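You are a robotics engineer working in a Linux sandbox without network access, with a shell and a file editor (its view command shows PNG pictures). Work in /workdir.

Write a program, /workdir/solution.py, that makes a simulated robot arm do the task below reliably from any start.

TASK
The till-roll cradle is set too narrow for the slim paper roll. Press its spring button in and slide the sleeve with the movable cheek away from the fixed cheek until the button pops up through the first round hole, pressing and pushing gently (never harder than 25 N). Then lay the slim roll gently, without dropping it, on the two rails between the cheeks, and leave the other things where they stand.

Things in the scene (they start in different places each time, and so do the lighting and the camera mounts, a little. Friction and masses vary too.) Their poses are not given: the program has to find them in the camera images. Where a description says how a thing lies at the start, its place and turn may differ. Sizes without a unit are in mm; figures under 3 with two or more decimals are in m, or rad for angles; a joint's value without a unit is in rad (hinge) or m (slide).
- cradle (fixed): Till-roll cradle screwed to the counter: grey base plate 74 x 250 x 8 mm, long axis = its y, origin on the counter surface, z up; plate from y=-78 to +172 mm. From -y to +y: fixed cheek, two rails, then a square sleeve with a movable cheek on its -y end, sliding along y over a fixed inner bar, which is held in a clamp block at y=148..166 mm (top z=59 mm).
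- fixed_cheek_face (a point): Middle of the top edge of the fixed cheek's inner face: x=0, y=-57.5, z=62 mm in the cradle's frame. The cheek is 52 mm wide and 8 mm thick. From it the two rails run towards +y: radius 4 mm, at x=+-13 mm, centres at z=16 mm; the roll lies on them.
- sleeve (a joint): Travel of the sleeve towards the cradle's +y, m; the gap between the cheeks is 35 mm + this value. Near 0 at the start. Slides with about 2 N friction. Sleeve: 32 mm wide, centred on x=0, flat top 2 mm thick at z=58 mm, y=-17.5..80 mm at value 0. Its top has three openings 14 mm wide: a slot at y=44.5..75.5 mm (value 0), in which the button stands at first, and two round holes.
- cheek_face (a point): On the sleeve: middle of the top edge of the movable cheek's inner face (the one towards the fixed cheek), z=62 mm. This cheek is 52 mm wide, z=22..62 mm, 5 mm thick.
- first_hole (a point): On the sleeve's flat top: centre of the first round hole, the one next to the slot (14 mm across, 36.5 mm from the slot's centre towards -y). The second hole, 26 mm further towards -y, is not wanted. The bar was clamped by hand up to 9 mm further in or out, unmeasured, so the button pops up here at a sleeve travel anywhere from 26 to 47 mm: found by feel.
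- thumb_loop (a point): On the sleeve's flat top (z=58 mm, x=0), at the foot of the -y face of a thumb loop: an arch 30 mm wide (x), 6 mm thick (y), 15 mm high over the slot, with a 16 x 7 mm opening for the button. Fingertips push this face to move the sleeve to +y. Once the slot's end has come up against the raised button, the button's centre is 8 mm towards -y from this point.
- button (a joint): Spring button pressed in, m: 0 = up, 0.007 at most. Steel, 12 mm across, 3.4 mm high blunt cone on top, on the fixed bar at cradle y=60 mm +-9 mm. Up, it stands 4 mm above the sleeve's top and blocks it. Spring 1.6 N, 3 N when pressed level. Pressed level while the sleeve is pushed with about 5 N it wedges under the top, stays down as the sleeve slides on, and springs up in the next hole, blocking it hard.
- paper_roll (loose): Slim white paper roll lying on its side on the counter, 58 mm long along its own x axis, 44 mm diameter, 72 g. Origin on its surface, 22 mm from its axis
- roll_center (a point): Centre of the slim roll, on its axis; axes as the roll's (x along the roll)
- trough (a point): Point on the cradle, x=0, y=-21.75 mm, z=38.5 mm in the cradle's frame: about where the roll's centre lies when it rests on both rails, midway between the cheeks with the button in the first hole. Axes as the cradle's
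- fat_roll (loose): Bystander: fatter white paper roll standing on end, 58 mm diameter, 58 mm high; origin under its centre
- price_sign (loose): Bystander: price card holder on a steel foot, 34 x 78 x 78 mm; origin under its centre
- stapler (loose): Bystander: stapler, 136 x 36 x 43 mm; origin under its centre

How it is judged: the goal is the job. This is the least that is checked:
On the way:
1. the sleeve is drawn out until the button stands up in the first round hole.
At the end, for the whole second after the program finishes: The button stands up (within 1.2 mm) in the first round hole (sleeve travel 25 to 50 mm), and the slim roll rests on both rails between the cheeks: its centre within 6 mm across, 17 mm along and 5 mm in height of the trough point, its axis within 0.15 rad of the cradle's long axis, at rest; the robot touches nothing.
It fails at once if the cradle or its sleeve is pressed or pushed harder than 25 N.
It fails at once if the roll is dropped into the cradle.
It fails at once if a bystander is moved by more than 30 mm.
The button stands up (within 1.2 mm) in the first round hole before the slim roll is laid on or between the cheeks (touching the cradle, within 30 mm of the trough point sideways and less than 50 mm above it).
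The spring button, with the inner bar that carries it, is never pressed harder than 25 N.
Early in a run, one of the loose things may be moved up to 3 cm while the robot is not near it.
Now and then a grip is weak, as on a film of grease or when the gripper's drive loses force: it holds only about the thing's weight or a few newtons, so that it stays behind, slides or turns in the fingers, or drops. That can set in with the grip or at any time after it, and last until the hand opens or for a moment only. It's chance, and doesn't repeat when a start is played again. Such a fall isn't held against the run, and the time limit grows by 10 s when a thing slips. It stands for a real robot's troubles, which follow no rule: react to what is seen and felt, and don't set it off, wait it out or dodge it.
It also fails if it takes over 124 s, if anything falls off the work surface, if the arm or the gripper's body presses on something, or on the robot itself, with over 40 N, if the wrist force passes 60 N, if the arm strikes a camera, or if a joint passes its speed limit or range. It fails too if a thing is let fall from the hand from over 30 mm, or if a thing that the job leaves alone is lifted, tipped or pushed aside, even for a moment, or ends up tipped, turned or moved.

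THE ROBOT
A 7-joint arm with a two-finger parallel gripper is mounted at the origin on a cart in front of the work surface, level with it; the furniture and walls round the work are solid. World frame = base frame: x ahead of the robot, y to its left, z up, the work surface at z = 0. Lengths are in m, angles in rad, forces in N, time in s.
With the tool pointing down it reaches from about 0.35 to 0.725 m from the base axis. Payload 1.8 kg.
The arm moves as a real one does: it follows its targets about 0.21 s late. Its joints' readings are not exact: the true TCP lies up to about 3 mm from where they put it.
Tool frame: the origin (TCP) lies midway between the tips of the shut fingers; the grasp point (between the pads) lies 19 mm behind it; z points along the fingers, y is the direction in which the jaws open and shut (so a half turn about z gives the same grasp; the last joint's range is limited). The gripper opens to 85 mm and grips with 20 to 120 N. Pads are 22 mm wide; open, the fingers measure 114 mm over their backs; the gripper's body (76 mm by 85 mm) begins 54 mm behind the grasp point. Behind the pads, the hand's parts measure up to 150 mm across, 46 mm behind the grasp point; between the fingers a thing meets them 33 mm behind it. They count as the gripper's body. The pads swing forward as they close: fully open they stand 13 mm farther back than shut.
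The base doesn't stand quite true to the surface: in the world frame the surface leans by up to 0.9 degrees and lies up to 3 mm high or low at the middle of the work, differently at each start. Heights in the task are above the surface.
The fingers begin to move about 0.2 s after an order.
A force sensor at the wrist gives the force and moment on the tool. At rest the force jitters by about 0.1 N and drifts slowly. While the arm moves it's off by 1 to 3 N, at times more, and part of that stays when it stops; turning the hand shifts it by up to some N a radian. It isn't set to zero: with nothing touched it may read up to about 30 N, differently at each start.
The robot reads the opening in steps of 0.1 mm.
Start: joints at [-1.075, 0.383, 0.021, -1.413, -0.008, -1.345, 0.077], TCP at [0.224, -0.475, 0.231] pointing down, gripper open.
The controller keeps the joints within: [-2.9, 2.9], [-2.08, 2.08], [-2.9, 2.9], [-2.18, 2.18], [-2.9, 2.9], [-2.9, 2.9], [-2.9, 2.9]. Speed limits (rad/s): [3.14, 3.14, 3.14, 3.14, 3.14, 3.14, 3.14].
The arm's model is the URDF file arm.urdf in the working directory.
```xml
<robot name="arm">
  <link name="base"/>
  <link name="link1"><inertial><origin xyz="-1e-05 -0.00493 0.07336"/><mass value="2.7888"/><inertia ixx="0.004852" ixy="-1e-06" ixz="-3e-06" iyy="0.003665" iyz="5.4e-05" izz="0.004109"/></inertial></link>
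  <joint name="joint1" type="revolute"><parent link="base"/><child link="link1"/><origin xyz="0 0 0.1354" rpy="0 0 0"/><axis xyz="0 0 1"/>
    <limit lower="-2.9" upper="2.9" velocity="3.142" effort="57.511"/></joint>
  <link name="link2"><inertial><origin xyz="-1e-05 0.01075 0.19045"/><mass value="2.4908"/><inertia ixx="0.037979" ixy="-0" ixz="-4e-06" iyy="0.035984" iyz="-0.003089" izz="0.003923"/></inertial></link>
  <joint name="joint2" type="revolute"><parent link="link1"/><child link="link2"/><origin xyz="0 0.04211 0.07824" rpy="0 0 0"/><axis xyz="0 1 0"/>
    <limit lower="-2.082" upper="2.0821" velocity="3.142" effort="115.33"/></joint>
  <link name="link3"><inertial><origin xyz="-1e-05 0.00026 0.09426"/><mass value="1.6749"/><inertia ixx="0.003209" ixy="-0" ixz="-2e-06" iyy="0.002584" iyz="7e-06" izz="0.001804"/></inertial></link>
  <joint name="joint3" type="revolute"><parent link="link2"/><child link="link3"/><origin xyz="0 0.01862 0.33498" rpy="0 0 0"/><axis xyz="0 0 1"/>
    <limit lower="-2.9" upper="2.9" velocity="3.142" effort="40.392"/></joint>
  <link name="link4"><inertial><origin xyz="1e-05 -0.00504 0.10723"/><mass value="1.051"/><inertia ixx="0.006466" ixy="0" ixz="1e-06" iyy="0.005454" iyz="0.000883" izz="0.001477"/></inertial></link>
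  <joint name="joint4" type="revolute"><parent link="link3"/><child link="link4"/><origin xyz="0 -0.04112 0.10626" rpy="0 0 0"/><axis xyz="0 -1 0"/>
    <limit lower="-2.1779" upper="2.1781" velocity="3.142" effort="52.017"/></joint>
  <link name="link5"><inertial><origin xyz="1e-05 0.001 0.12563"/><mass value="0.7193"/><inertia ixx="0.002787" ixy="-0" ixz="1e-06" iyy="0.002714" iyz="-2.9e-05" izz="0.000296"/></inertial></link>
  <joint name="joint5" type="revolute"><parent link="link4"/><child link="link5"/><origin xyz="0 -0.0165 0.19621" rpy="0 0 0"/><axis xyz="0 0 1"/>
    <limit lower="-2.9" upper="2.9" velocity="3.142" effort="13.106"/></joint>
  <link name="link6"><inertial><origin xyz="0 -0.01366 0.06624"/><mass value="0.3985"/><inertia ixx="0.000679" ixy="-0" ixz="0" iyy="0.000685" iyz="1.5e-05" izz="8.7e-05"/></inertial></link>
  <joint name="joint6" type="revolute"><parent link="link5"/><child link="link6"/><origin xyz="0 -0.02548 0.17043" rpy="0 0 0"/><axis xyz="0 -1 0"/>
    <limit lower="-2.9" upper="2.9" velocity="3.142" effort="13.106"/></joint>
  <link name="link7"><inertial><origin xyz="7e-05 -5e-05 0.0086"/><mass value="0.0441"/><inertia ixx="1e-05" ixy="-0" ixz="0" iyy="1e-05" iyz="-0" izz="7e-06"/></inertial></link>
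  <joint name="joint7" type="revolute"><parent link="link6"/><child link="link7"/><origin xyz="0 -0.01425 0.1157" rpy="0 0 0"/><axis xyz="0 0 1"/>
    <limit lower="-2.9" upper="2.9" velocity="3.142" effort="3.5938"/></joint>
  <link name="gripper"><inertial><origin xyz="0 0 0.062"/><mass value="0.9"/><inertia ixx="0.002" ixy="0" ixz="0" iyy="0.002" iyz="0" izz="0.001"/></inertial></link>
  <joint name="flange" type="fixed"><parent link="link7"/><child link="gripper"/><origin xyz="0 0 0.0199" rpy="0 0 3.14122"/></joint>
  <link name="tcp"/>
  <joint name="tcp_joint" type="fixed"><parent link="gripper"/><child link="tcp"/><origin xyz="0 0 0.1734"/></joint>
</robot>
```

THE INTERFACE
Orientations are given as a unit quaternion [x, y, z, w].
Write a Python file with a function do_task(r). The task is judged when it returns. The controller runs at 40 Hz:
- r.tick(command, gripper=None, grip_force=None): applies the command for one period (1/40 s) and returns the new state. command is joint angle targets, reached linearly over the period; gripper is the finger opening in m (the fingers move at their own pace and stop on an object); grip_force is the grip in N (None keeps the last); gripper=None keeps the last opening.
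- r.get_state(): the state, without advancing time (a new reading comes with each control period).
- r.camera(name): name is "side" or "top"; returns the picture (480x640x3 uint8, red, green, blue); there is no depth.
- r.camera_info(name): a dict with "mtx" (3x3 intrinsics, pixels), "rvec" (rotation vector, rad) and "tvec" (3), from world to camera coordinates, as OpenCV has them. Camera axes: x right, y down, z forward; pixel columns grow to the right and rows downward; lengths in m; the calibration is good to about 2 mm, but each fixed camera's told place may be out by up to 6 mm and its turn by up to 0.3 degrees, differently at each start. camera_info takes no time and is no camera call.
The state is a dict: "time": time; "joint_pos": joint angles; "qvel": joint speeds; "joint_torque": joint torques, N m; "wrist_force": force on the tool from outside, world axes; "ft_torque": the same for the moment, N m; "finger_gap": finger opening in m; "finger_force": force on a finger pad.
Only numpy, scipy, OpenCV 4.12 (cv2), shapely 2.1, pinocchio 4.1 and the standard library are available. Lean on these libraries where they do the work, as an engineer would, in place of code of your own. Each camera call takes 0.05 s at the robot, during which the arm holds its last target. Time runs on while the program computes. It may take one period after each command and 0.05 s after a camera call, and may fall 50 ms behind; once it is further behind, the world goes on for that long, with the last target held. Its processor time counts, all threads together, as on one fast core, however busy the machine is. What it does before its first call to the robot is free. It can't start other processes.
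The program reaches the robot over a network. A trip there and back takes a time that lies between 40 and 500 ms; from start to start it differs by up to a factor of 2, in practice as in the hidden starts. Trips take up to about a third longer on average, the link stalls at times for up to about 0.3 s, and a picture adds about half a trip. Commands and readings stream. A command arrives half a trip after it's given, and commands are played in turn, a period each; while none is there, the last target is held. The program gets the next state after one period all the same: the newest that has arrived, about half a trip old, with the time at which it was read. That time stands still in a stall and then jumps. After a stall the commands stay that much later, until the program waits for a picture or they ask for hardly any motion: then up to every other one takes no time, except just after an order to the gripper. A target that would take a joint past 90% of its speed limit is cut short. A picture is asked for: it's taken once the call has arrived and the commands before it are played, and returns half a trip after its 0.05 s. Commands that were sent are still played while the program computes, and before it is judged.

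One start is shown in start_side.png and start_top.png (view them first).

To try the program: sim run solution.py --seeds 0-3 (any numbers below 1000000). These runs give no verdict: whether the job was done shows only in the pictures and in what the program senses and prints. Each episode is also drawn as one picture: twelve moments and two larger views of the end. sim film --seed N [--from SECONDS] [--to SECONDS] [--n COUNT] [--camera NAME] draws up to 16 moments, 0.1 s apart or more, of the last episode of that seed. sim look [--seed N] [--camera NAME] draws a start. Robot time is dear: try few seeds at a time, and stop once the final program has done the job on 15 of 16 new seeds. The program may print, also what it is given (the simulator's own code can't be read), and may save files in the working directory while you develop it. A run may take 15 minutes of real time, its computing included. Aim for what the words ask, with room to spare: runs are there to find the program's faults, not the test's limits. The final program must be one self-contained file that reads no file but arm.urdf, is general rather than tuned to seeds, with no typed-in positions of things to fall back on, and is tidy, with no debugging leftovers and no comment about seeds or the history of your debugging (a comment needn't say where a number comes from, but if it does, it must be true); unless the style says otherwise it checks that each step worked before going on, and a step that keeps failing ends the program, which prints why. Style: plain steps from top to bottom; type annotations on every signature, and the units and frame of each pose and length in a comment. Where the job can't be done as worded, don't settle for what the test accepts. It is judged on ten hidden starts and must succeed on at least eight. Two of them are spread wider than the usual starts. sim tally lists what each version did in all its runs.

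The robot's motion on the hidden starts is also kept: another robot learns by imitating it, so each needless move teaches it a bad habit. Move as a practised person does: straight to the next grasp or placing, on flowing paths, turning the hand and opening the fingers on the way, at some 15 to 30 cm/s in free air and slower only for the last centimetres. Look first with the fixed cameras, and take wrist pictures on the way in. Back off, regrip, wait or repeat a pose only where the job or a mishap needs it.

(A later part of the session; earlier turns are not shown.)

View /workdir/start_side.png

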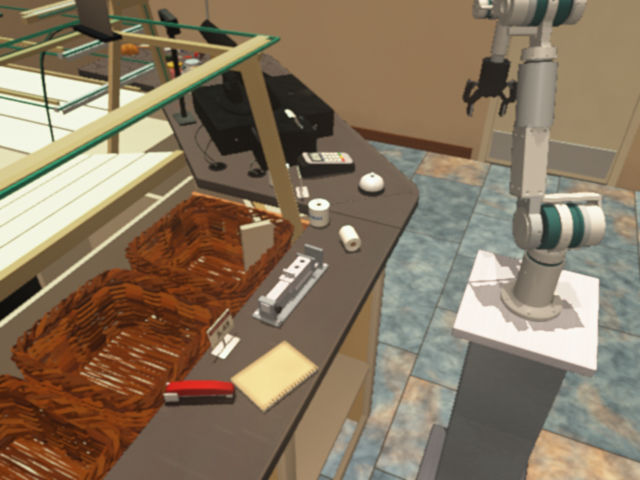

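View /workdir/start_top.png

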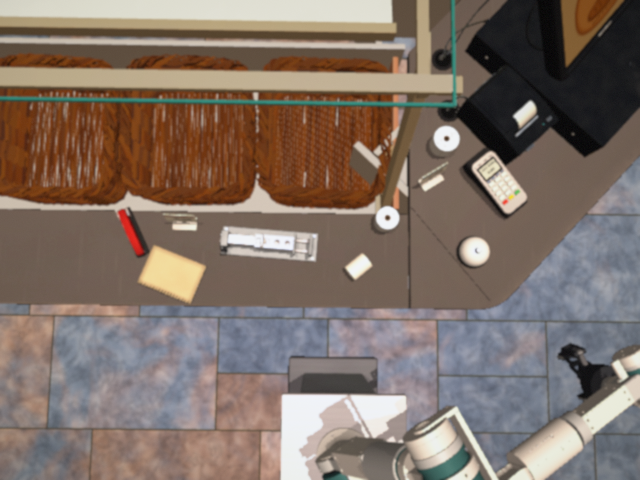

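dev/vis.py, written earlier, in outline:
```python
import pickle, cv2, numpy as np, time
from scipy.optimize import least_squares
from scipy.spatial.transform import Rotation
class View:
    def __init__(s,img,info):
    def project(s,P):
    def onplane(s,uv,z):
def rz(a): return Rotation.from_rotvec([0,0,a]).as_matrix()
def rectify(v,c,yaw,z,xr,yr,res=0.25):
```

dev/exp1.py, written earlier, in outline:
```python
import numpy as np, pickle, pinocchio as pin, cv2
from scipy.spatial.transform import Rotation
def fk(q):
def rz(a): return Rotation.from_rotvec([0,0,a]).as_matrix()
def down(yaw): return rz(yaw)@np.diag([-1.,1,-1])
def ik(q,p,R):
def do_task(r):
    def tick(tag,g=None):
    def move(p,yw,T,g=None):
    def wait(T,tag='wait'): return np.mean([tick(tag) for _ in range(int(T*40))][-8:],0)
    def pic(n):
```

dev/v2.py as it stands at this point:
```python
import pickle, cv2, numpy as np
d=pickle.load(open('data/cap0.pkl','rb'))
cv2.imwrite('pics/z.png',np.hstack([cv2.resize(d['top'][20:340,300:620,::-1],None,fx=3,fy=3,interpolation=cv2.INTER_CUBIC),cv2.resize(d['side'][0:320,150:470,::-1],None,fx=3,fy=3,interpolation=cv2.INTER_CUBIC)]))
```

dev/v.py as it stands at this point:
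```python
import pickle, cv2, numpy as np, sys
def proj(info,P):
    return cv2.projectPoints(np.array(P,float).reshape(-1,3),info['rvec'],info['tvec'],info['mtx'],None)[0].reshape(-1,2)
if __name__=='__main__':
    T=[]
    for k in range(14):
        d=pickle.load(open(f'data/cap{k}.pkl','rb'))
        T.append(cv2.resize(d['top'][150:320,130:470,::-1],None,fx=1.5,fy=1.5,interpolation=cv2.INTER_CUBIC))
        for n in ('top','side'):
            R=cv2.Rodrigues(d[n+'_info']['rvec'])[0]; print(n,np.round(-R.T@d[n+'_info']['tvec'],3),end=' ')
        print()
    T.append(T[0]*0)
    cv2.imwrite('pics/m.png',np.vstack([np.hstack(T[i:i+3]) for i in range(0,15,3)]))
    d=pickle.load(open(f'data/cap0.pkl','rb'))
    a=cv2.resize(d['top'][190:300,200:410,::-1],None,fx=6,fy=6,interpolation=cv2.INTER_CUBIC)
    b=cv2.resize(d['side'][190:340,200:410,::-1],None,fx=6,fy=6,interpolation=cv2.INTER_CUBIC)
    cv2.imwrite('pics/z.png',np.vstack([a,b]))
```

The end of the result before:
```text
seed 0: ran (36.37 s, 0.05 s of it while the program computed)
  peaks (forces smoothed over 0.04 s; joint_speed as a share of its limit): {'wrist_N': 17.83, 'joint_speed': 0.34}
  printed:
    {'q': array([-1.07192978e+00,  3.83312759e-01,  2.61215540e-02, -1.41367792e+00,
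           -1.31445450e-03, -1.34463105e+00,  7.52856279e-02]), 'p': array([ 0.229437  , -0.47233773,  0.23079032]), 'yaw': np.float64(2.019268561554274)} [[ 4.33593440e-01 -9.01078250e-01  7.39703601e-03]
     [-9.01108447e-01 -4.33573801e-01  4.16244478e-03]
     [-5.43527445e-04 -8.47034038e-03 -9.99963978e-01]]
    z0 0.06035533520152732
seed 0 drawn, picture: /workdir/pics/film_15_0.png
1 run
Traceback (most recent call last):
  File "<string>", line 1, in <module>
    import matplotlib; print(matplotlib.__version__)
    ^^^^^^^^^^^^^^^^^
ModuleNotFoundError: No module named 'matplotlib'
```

```bash
cd /workdir; cat > dev/plot.py <<'E'
import numpy as np, cv2
def plot(t,panels,fn,tags=None,W=1800,H=230):
    ims=[]
    for name,Y in panels:
        Y=np.array(Y).reshape(len(t),-1); im=np.full((H,W,3),255,np.uint8); lo,hi=np.nanmin(Y),np.nanmax(Y)+1e-9
        X=lambda a:(60+(np.array(a)-t[0])/(t[-1]-t[0])*(W-70)).astype(int); V=lambda a:(H-15-(np.array(a)-lo)/(hi-lo)*(H-30)).astype(int)
        st=10**np.floor(np.log10((hi-lo)/2)); st*=(5 if (hi-lo)/st>16 else 2 if (hi-lo)/st>9 else 1)
        for v in np.arange(np.ceil(lo/st)*st,hi,st): cv2.line(im,(60,int(V(v))),(W,int(V(v))),(225,)*3); cv2.putText(im,f'{v:.4g}',(2,int(V(v))+4),0,.4,(0,0,0))
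        for a in np.arange(np.ceil(t[0]),t[-1]): cv2.line(im,(int(X(a)),0),(int(X(a)),H),(235,)*3); cv2.putText(im,f'{a:.0f}',(int(X(a)),H-2),0,.35,(0,0,0))
        if tags is not None:
            for i in range(1,len(t)):
                if tags[i]!=tags[i-1]: cv2.line(im,(int(X(t[i])),0),(int(X(t[i])),H),(160,)*3); cv2.putText(im,tags[i],(int(X(t[i]))+2,24+10*(i%3)),0,.4,(90,90,90))
        for k in range(Y.shape[1]): cv2.polylines(im,[np.c_[X(t),V(Y[:,k])].astype(np.int32)],False,[(0,0,220),(0,150,0),(220,0,0),(0,0,0)][k%4],1,cv2.LINE_AA)
        cv2.putText(im,name,(65,12),0,.5,(0,0,0)); ims.append(im)
    cv2.imwrite(fn,np.vstack(ims))
E
cat > dev/p1.py <<'E'
import sys; sys.path.insert(0,'dev')
from plot import *; import pickle
log,pics,c,yaw=pickle.load(open(f'data/exp1_{sys.argv[1]}.pkl','rb'))
G=lambda k:np.array([l[k] for l in log])
t=G('time'); F=G('F'); cmd=G('cmd')*1e3; pos=G('pos')*1e3; tg=G('tag'); i=np.argmax(tg=='wait')
plot(t,[('F',F-F[i+40]),('y',np.c_[cmd[:,1],pos[:,1]].clip(15,200)),('z',np.c_[cmd[:,2],pos[:,2]].clip(0,80)),('cmd-pos',(cmd-pos).clip(-5,5)),('T',(G('ft_torque')-G('ft_torque')[i+40])),('gap',G('finger_gap').clip(0,.004)*1e3)],'pics/p.png',tg)
from vis import *
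T=[]
for n,p in pics.items():
    v=View(*p['side']); u=v.project(c+rz(yaw)@[0,.04,.07]).astype(int); a=p['side'][0][u[1]-70:u[1]+50,u[0]-50:u[0]+50,::-1]; T.append(cv2.resize(a,None,fx=6,fy=6,interpolation=cv2.INTER_CUBIC))
cv2.imwrite('pics/z.png',np.vstack([np.hstack(T[:3]),np.hstack(T[3:6])]))
cv2.imwrite('pics/z2.png',np.hstack([pics['end']['top'][0],pics['end']['side'][0]])[...,::-1])
E
python dev/p1.py 0
```

View /workdir/pics/p.png

View /workdir/pics/z.png

View /workdir/pics/z2.png

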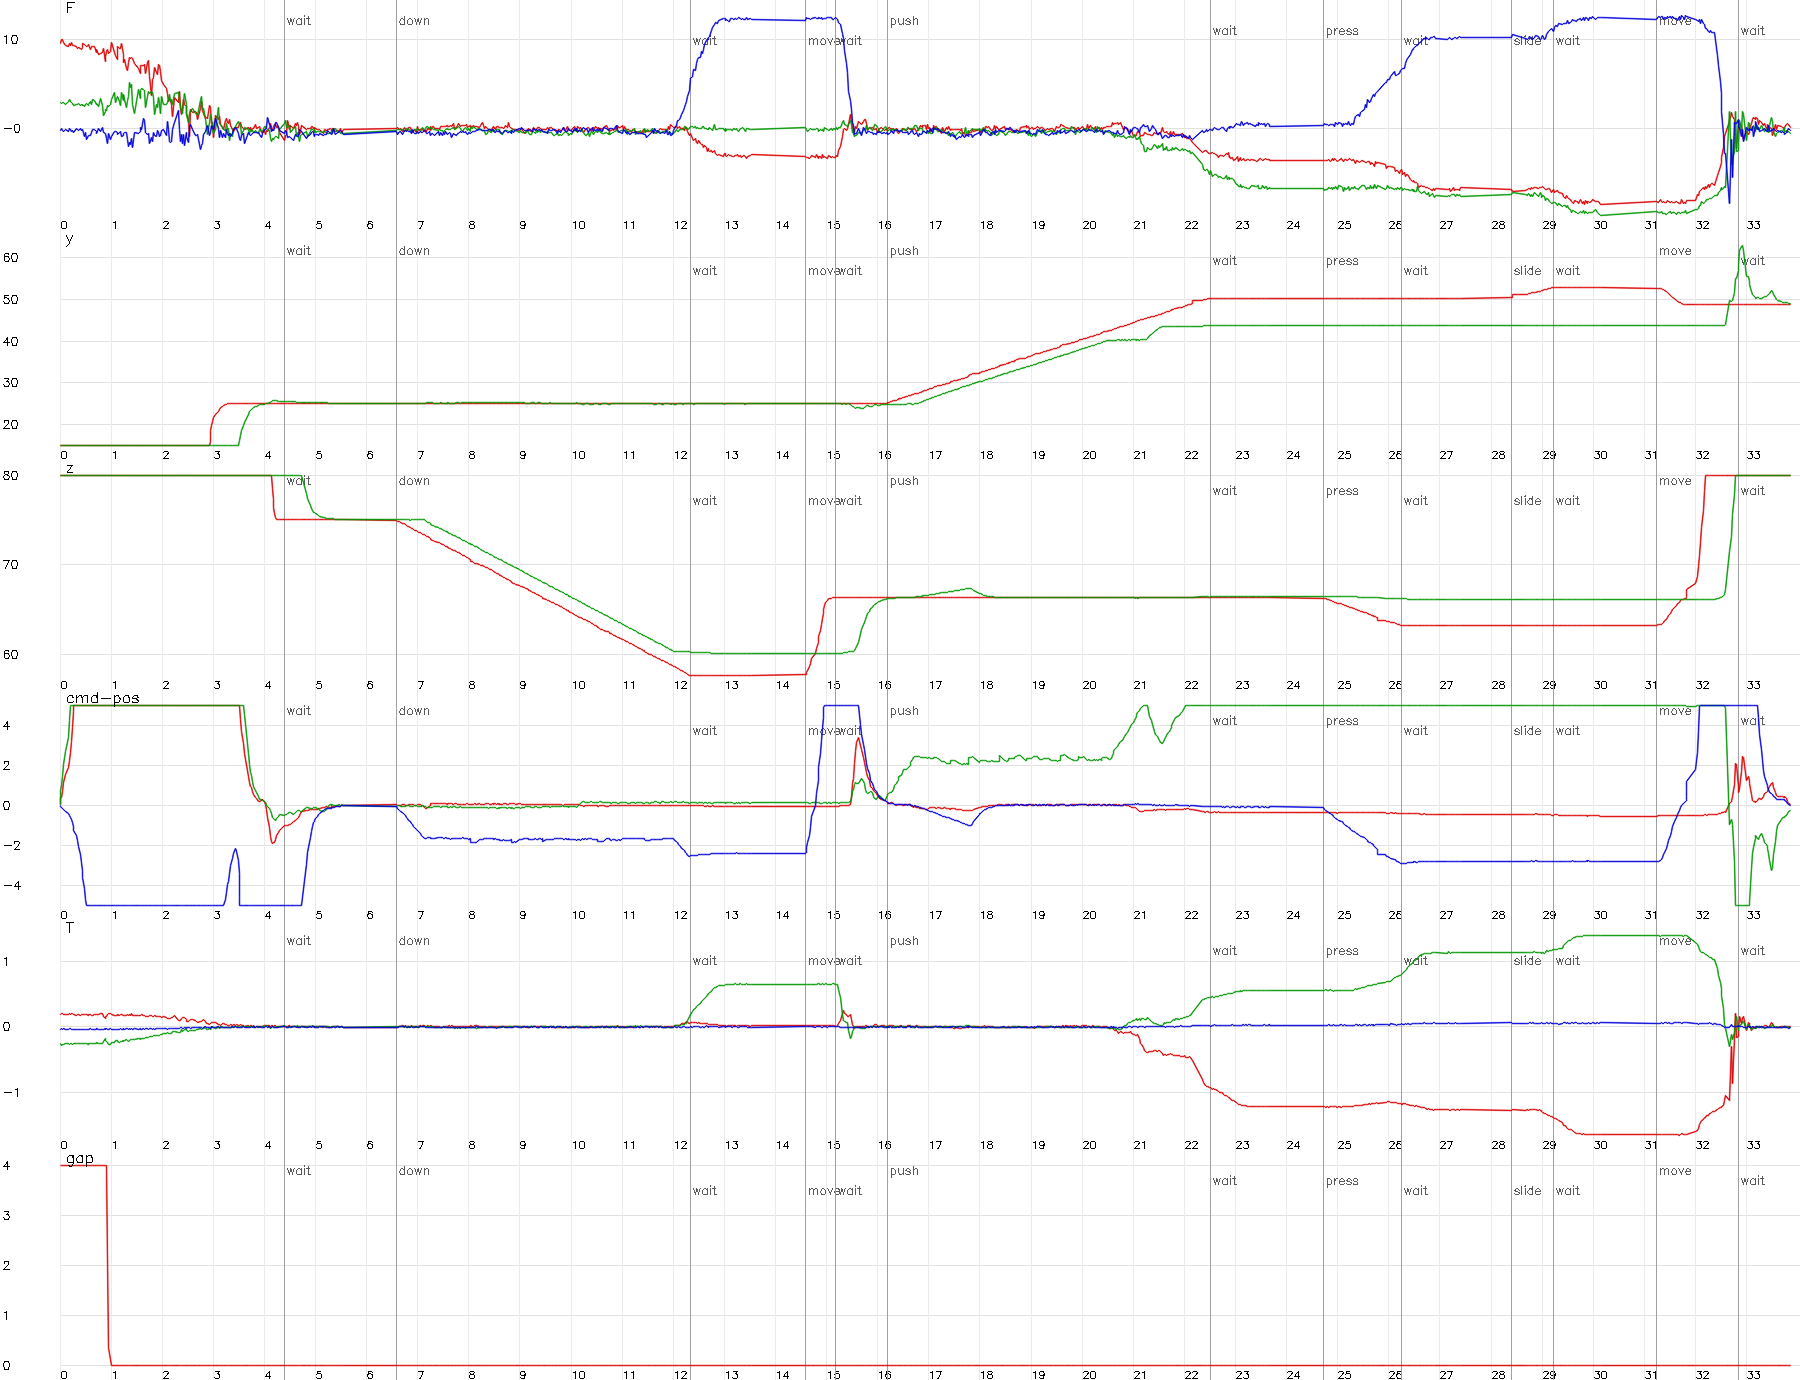

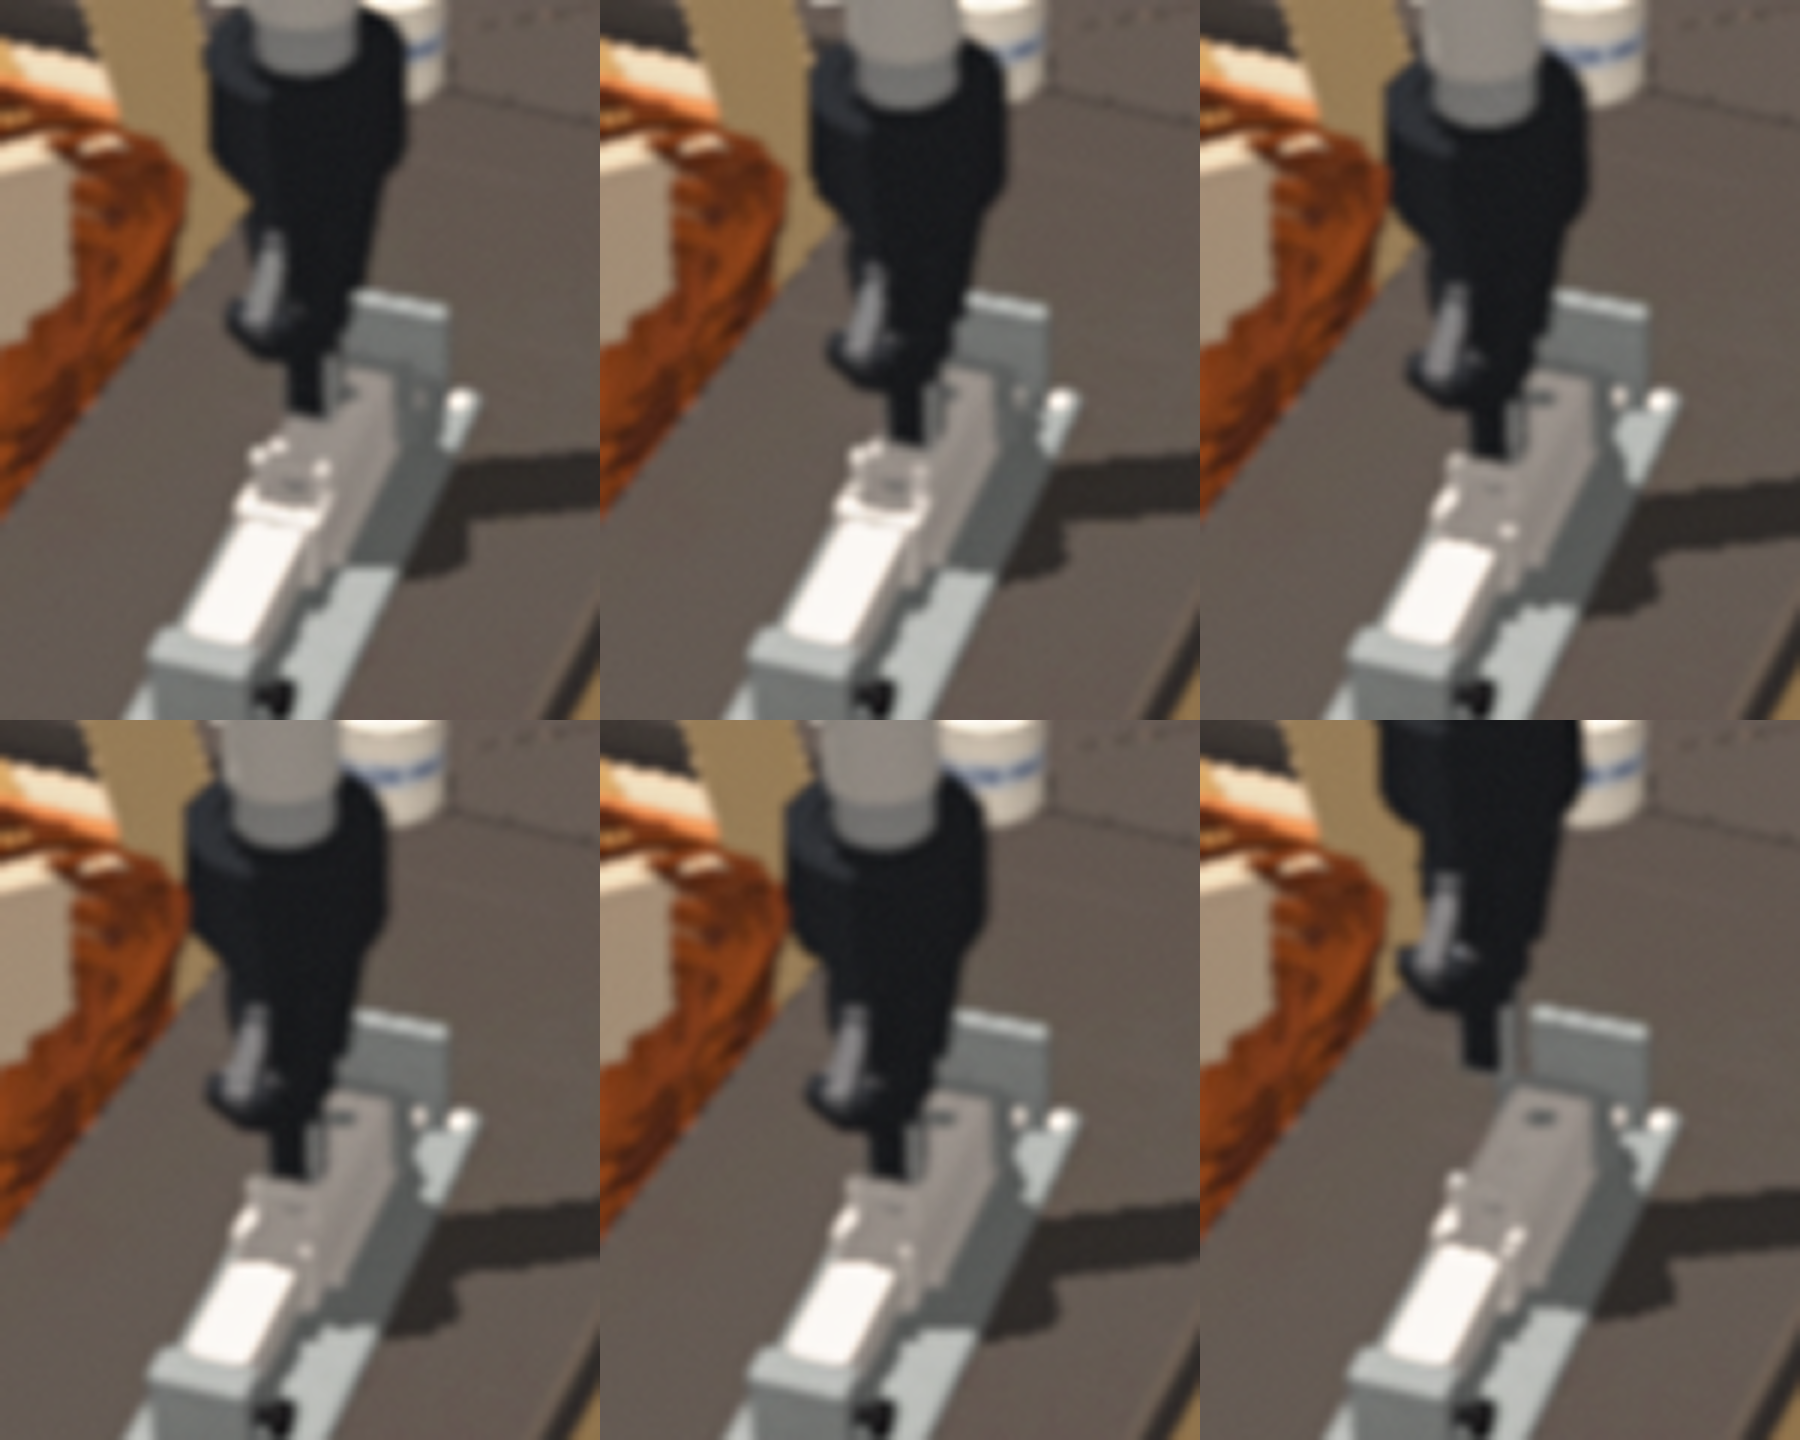

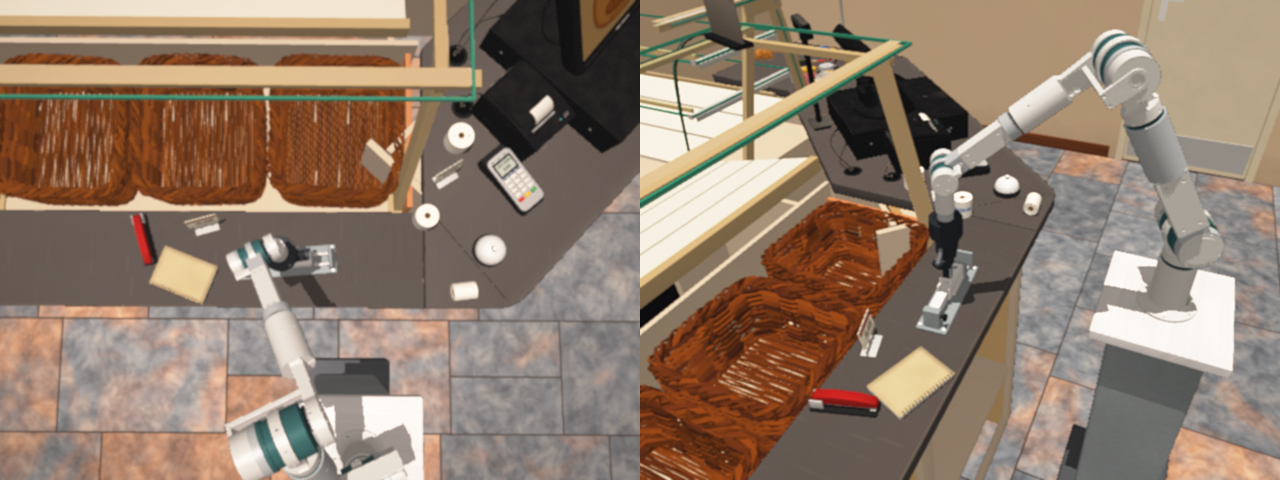

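```bash
cd /workdir; cat > dev/exp2.py <<'E'
import numpy as np, pickle
def do_task(r):
    S={'q':r.get_state()['joint_pos'].copy()}; out=[]
    def mv(q,T,g):
        q=np.array(q,float);q0=S['q'];n=int(T*40)
        for i in range(1,n+1):
            u=i/n;u=u**3*(10-15*u+6*u*u); r.tick(q0+u*(q-q0),g,60)
        for i in range(25): r.tick(q)
        S['q']=q; im=r.camera('top'); out.append((im,r.camera_info('top'),r.get_state()))
    mv([.2,0,0,-.1,0,-1.47,0],2.5,0.)
    mv([.2,0,0,-.1,0,-1.47,1.57],1.3,0.)
    mv([.2,0,0,-.1,0,-1.47,0],1.3,0.066)
    mv([.2,0,0,-.1,0,-1.47,0],.1,0.044)
    mv([.2,.25,0,-.1,0,.35,0],2,0.)
    pickle.dump(out,open('/workdir/data/exp2.pkl','wb'))
E
sim run dev/exp2.py --seeds 0; cat > dev/p2.py <<'E'
import sys; sys.path.insert(0,'dev')
from vis import *; from exp1 import fk
out=pickle.load(open('data/exp2.pkl','rb')); T=[]
for i,(im,info,s) in enumerate(out[:4]):
    v=View(im,info); p,R=fk(s['joint_pos']); print(p,s['finger_gap'])
    a,b=np.meshgrid(np.arange(-200,20,.2),np.arange(-80,80,.2)[::1],indexing='ij') 
    P=p+(a[...,None]*R[:,2]+b[...,None]*R[:,0 if i==1 else 1])*1e-3; uv=v.project(P).astype(np.float32)
    m=cv2.remap(v.img,uv[...,0],uv[...,1],cv2.INTER_CUBIC); m=(255*(m.clip(0,255)/255)**.6).astype(np.uint8)
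    for k in range(0,1100,50): cv2.line(m,(0,k),(15,k),(255,0,0)); cv2.putText(m,str(k//5-200),(17,k+4),0,.4,(255,0,0))
    for k in range(0,800,50): cv2.line(m,(k,1085),(k,1100),(255,0,0)); cv2.putText(m,str(k//5-80),(k-8,1080),0,.4,(255,0,0))
    T.append(m[...,::-1])
cv2.imwrite('pics/z.png',np.hstack(T[:2])); cv2.imwrite('pics/z2.png',np.hstack(T[2:]))
E
python dev/p2.py
```

View /workdir/pics/z.png

View /workdir/pics/z2.png

View /workdir/pics/film_15_0.png

```text
seed 0: ran (14.24 s)
  peaks (forces smoothed over 0.04 s; joint_speed as a share of its limit): {'wrist_N': 1.56, 'joint_speed': 0.69}
seed 0 drawn, picture: /workdir/pics/film_16_0.png
1 run
[0.3461523  0.03279324 1.01980821] -0.0
[0.34586226 0.03275571 1.01993229] 0.0
[0.34582059 0.03276747 1.01995679] 0.06596199999999999
[0.34585515 0.03276724 1.01992669] 0.044014
```

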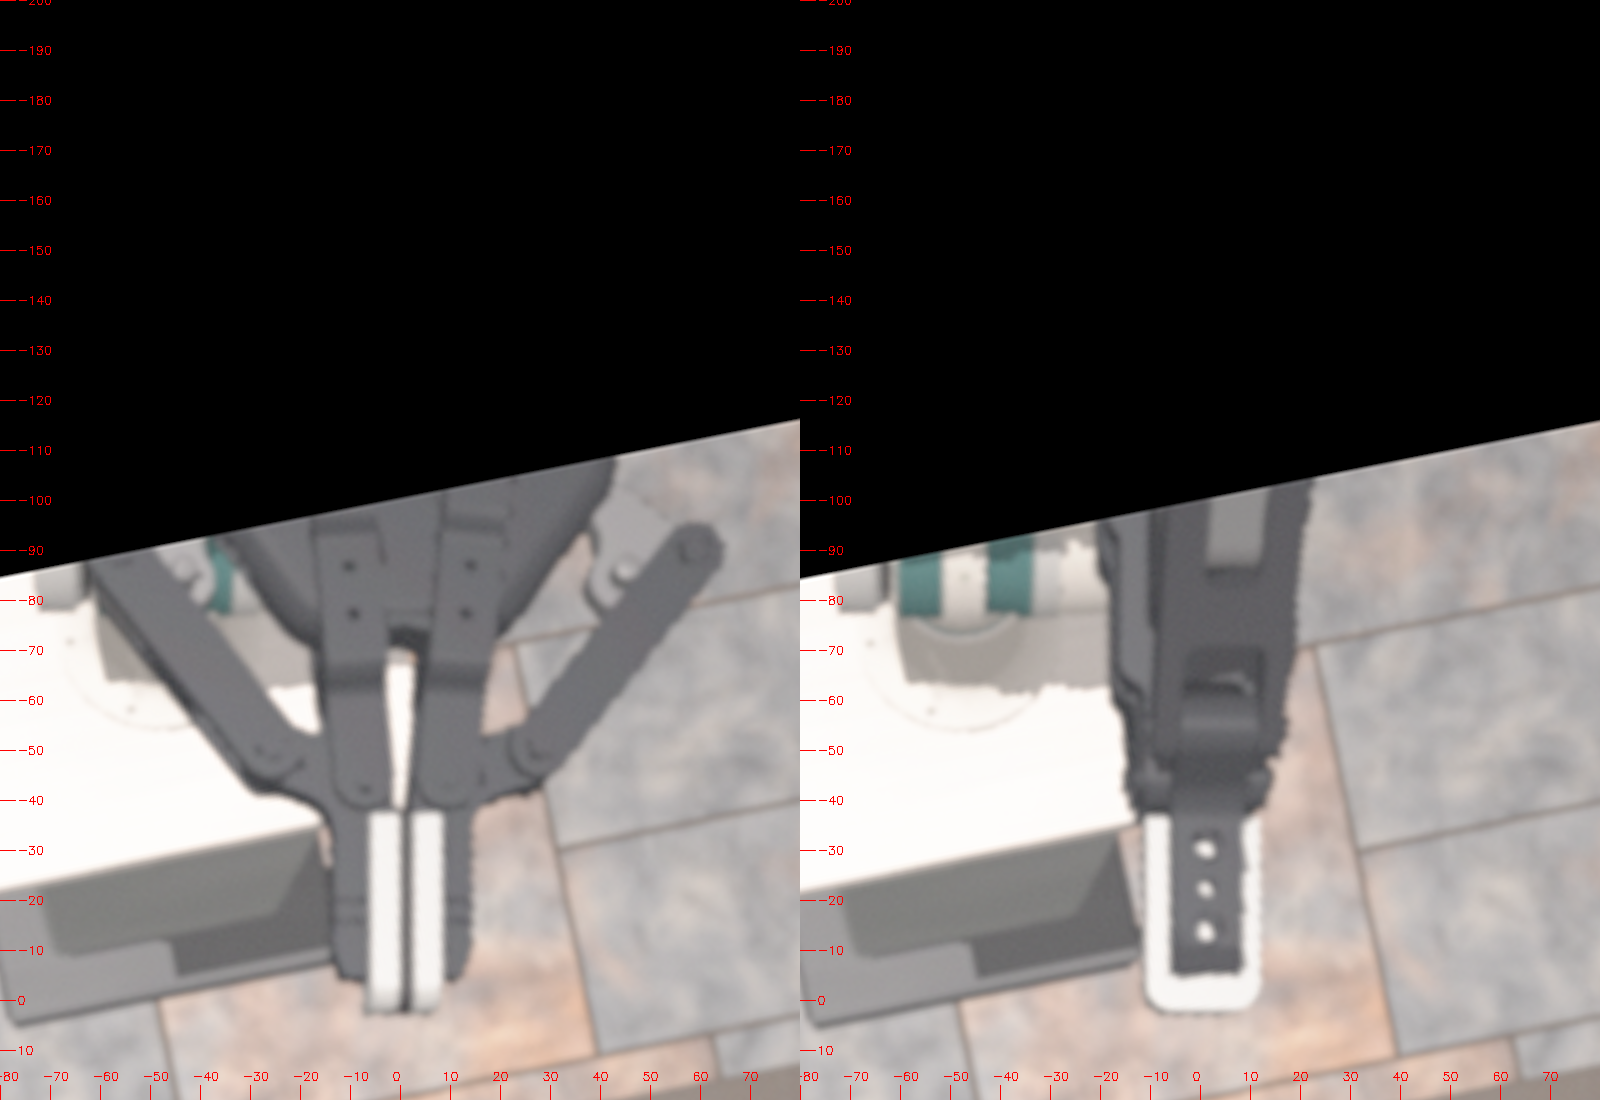

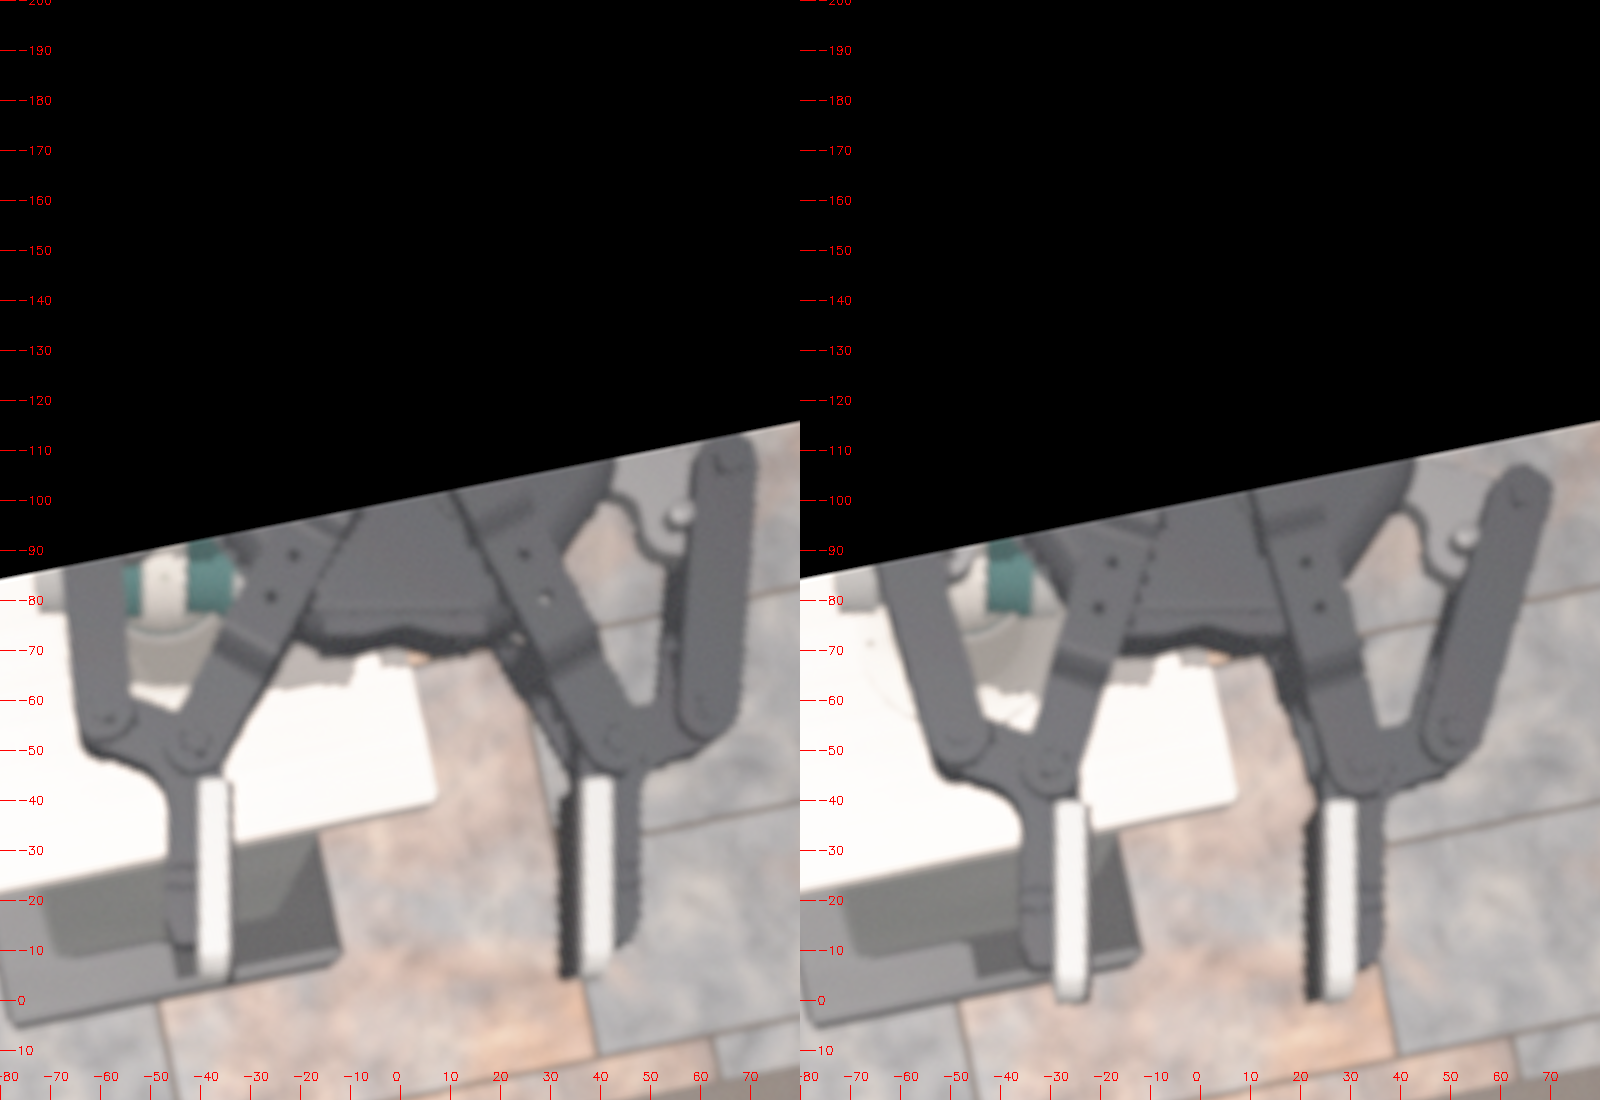

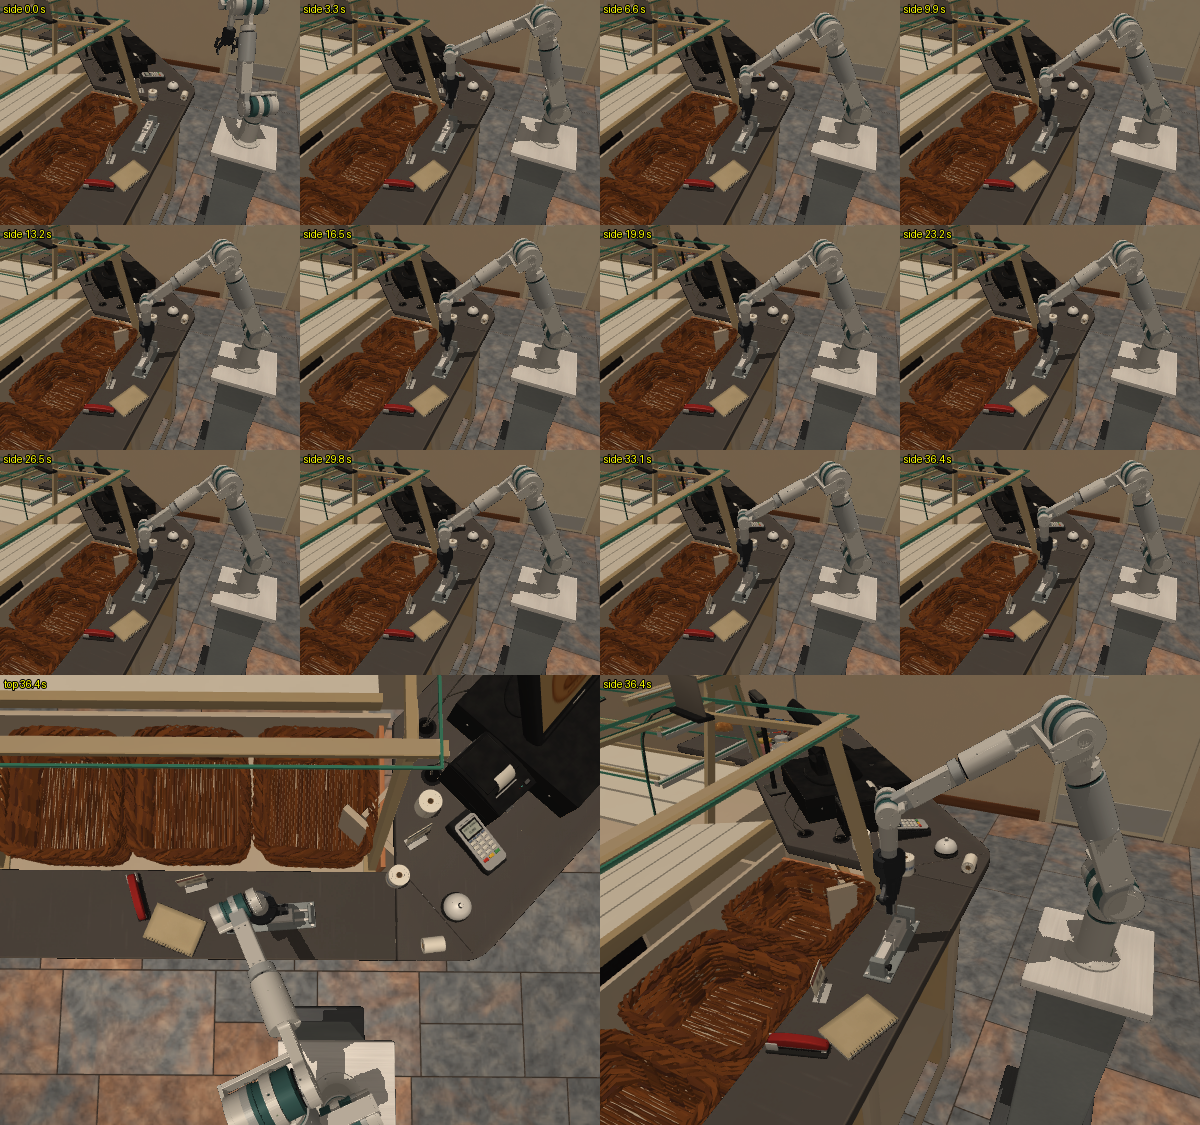

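```bash
cd /workdir; for s in $(seq 100 147); do sim look --seed $s --camera top >/dev/null; done; python - <<'E'
import cv2,numpy as np
T=[]
for s in range(100,148):
    a=cv2.imread(f'pics/look_{s}.png')[130:330,200:530].copy(); cv2.putText(a,str(s),(2,14),0,.5,(255,255,0)); T.append(a)
cv2.imwrite('pics/m.png',np.vstack([np.hstack(T[i:i+6]) for i in range(0,48,6)]))
E
cat > dev/k.py <<'E'
import sys; sys.path.insert(0,'dev')
from exp1 import *
log,pics,c,yaw=pickle.load(open('data/exp1_0.pkl','rb'))
t=np.array([l['time'] for l in log])
for a in (13.2,23.5,27.2,29.9):
    i=np.searchsorted(t,a); j=np.searchsorted(t,5.4)
    l=log[i]; J=pin.computeFrameJacobian(M,D,l['joint_pos'],TCP,pin.LOCAL_WORLD_ALIGNED)[:3]
    tau=J.T@(l['wrist_force']-log[j]['wrist_force']); dq=l['joint_pos']-l['qc']
    print(np.round(tau,2),np.round(dq*1e3,2),np.round(tau/dq))
E
python dev/k.py
```

View /workdir/pics/m.png

```text
[ 0.31 -6.31 -0.39  2.41 -0.15 -0.79  0.  ] [-0.02 -3.51 -0.13  2.06  0.05 -5.18 -0.75] [-14441.   1796.   3045.   1170.  -3230.    153.     -0.]
[-2.86  0.1  -3.18 -2.38 -1.16 -1.65 -0.  ] [ -2.42  -0.15  -3.26  -2.01 -13.37  -3.09  -0.25] [1184. -637.  976. 1182.   87.  535.    0.]
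[-2.74 -4.3  -3.68 -1.51 -1.26 -2.8  -0.  ] [ -2.07  -3.48  -3.41   1.37 -13.65 -10.16  -0.61] [ 1323.  1237.  1081. -1101.    92.   275.     0.]
[-3.51 -5.09 -4.65 -1.87 -1.61 -3.38 -0.  ] [ -3.3   -4.07  -3.9   -0.56 -19.11 -10.09  -1.01] [1063. 1249. 1192. 3356.   84.  335.    0.]
[ WARN:0@0.007] global loadsave.cpp:275 findDecoder imread_('pics/look_100.png'): can't open/read file: check file path/integrity
Traceback (most recent call last):
  File "<stdin>", line 4, in <module>
TypeError: 'NoneType' object is not subscriptable
```

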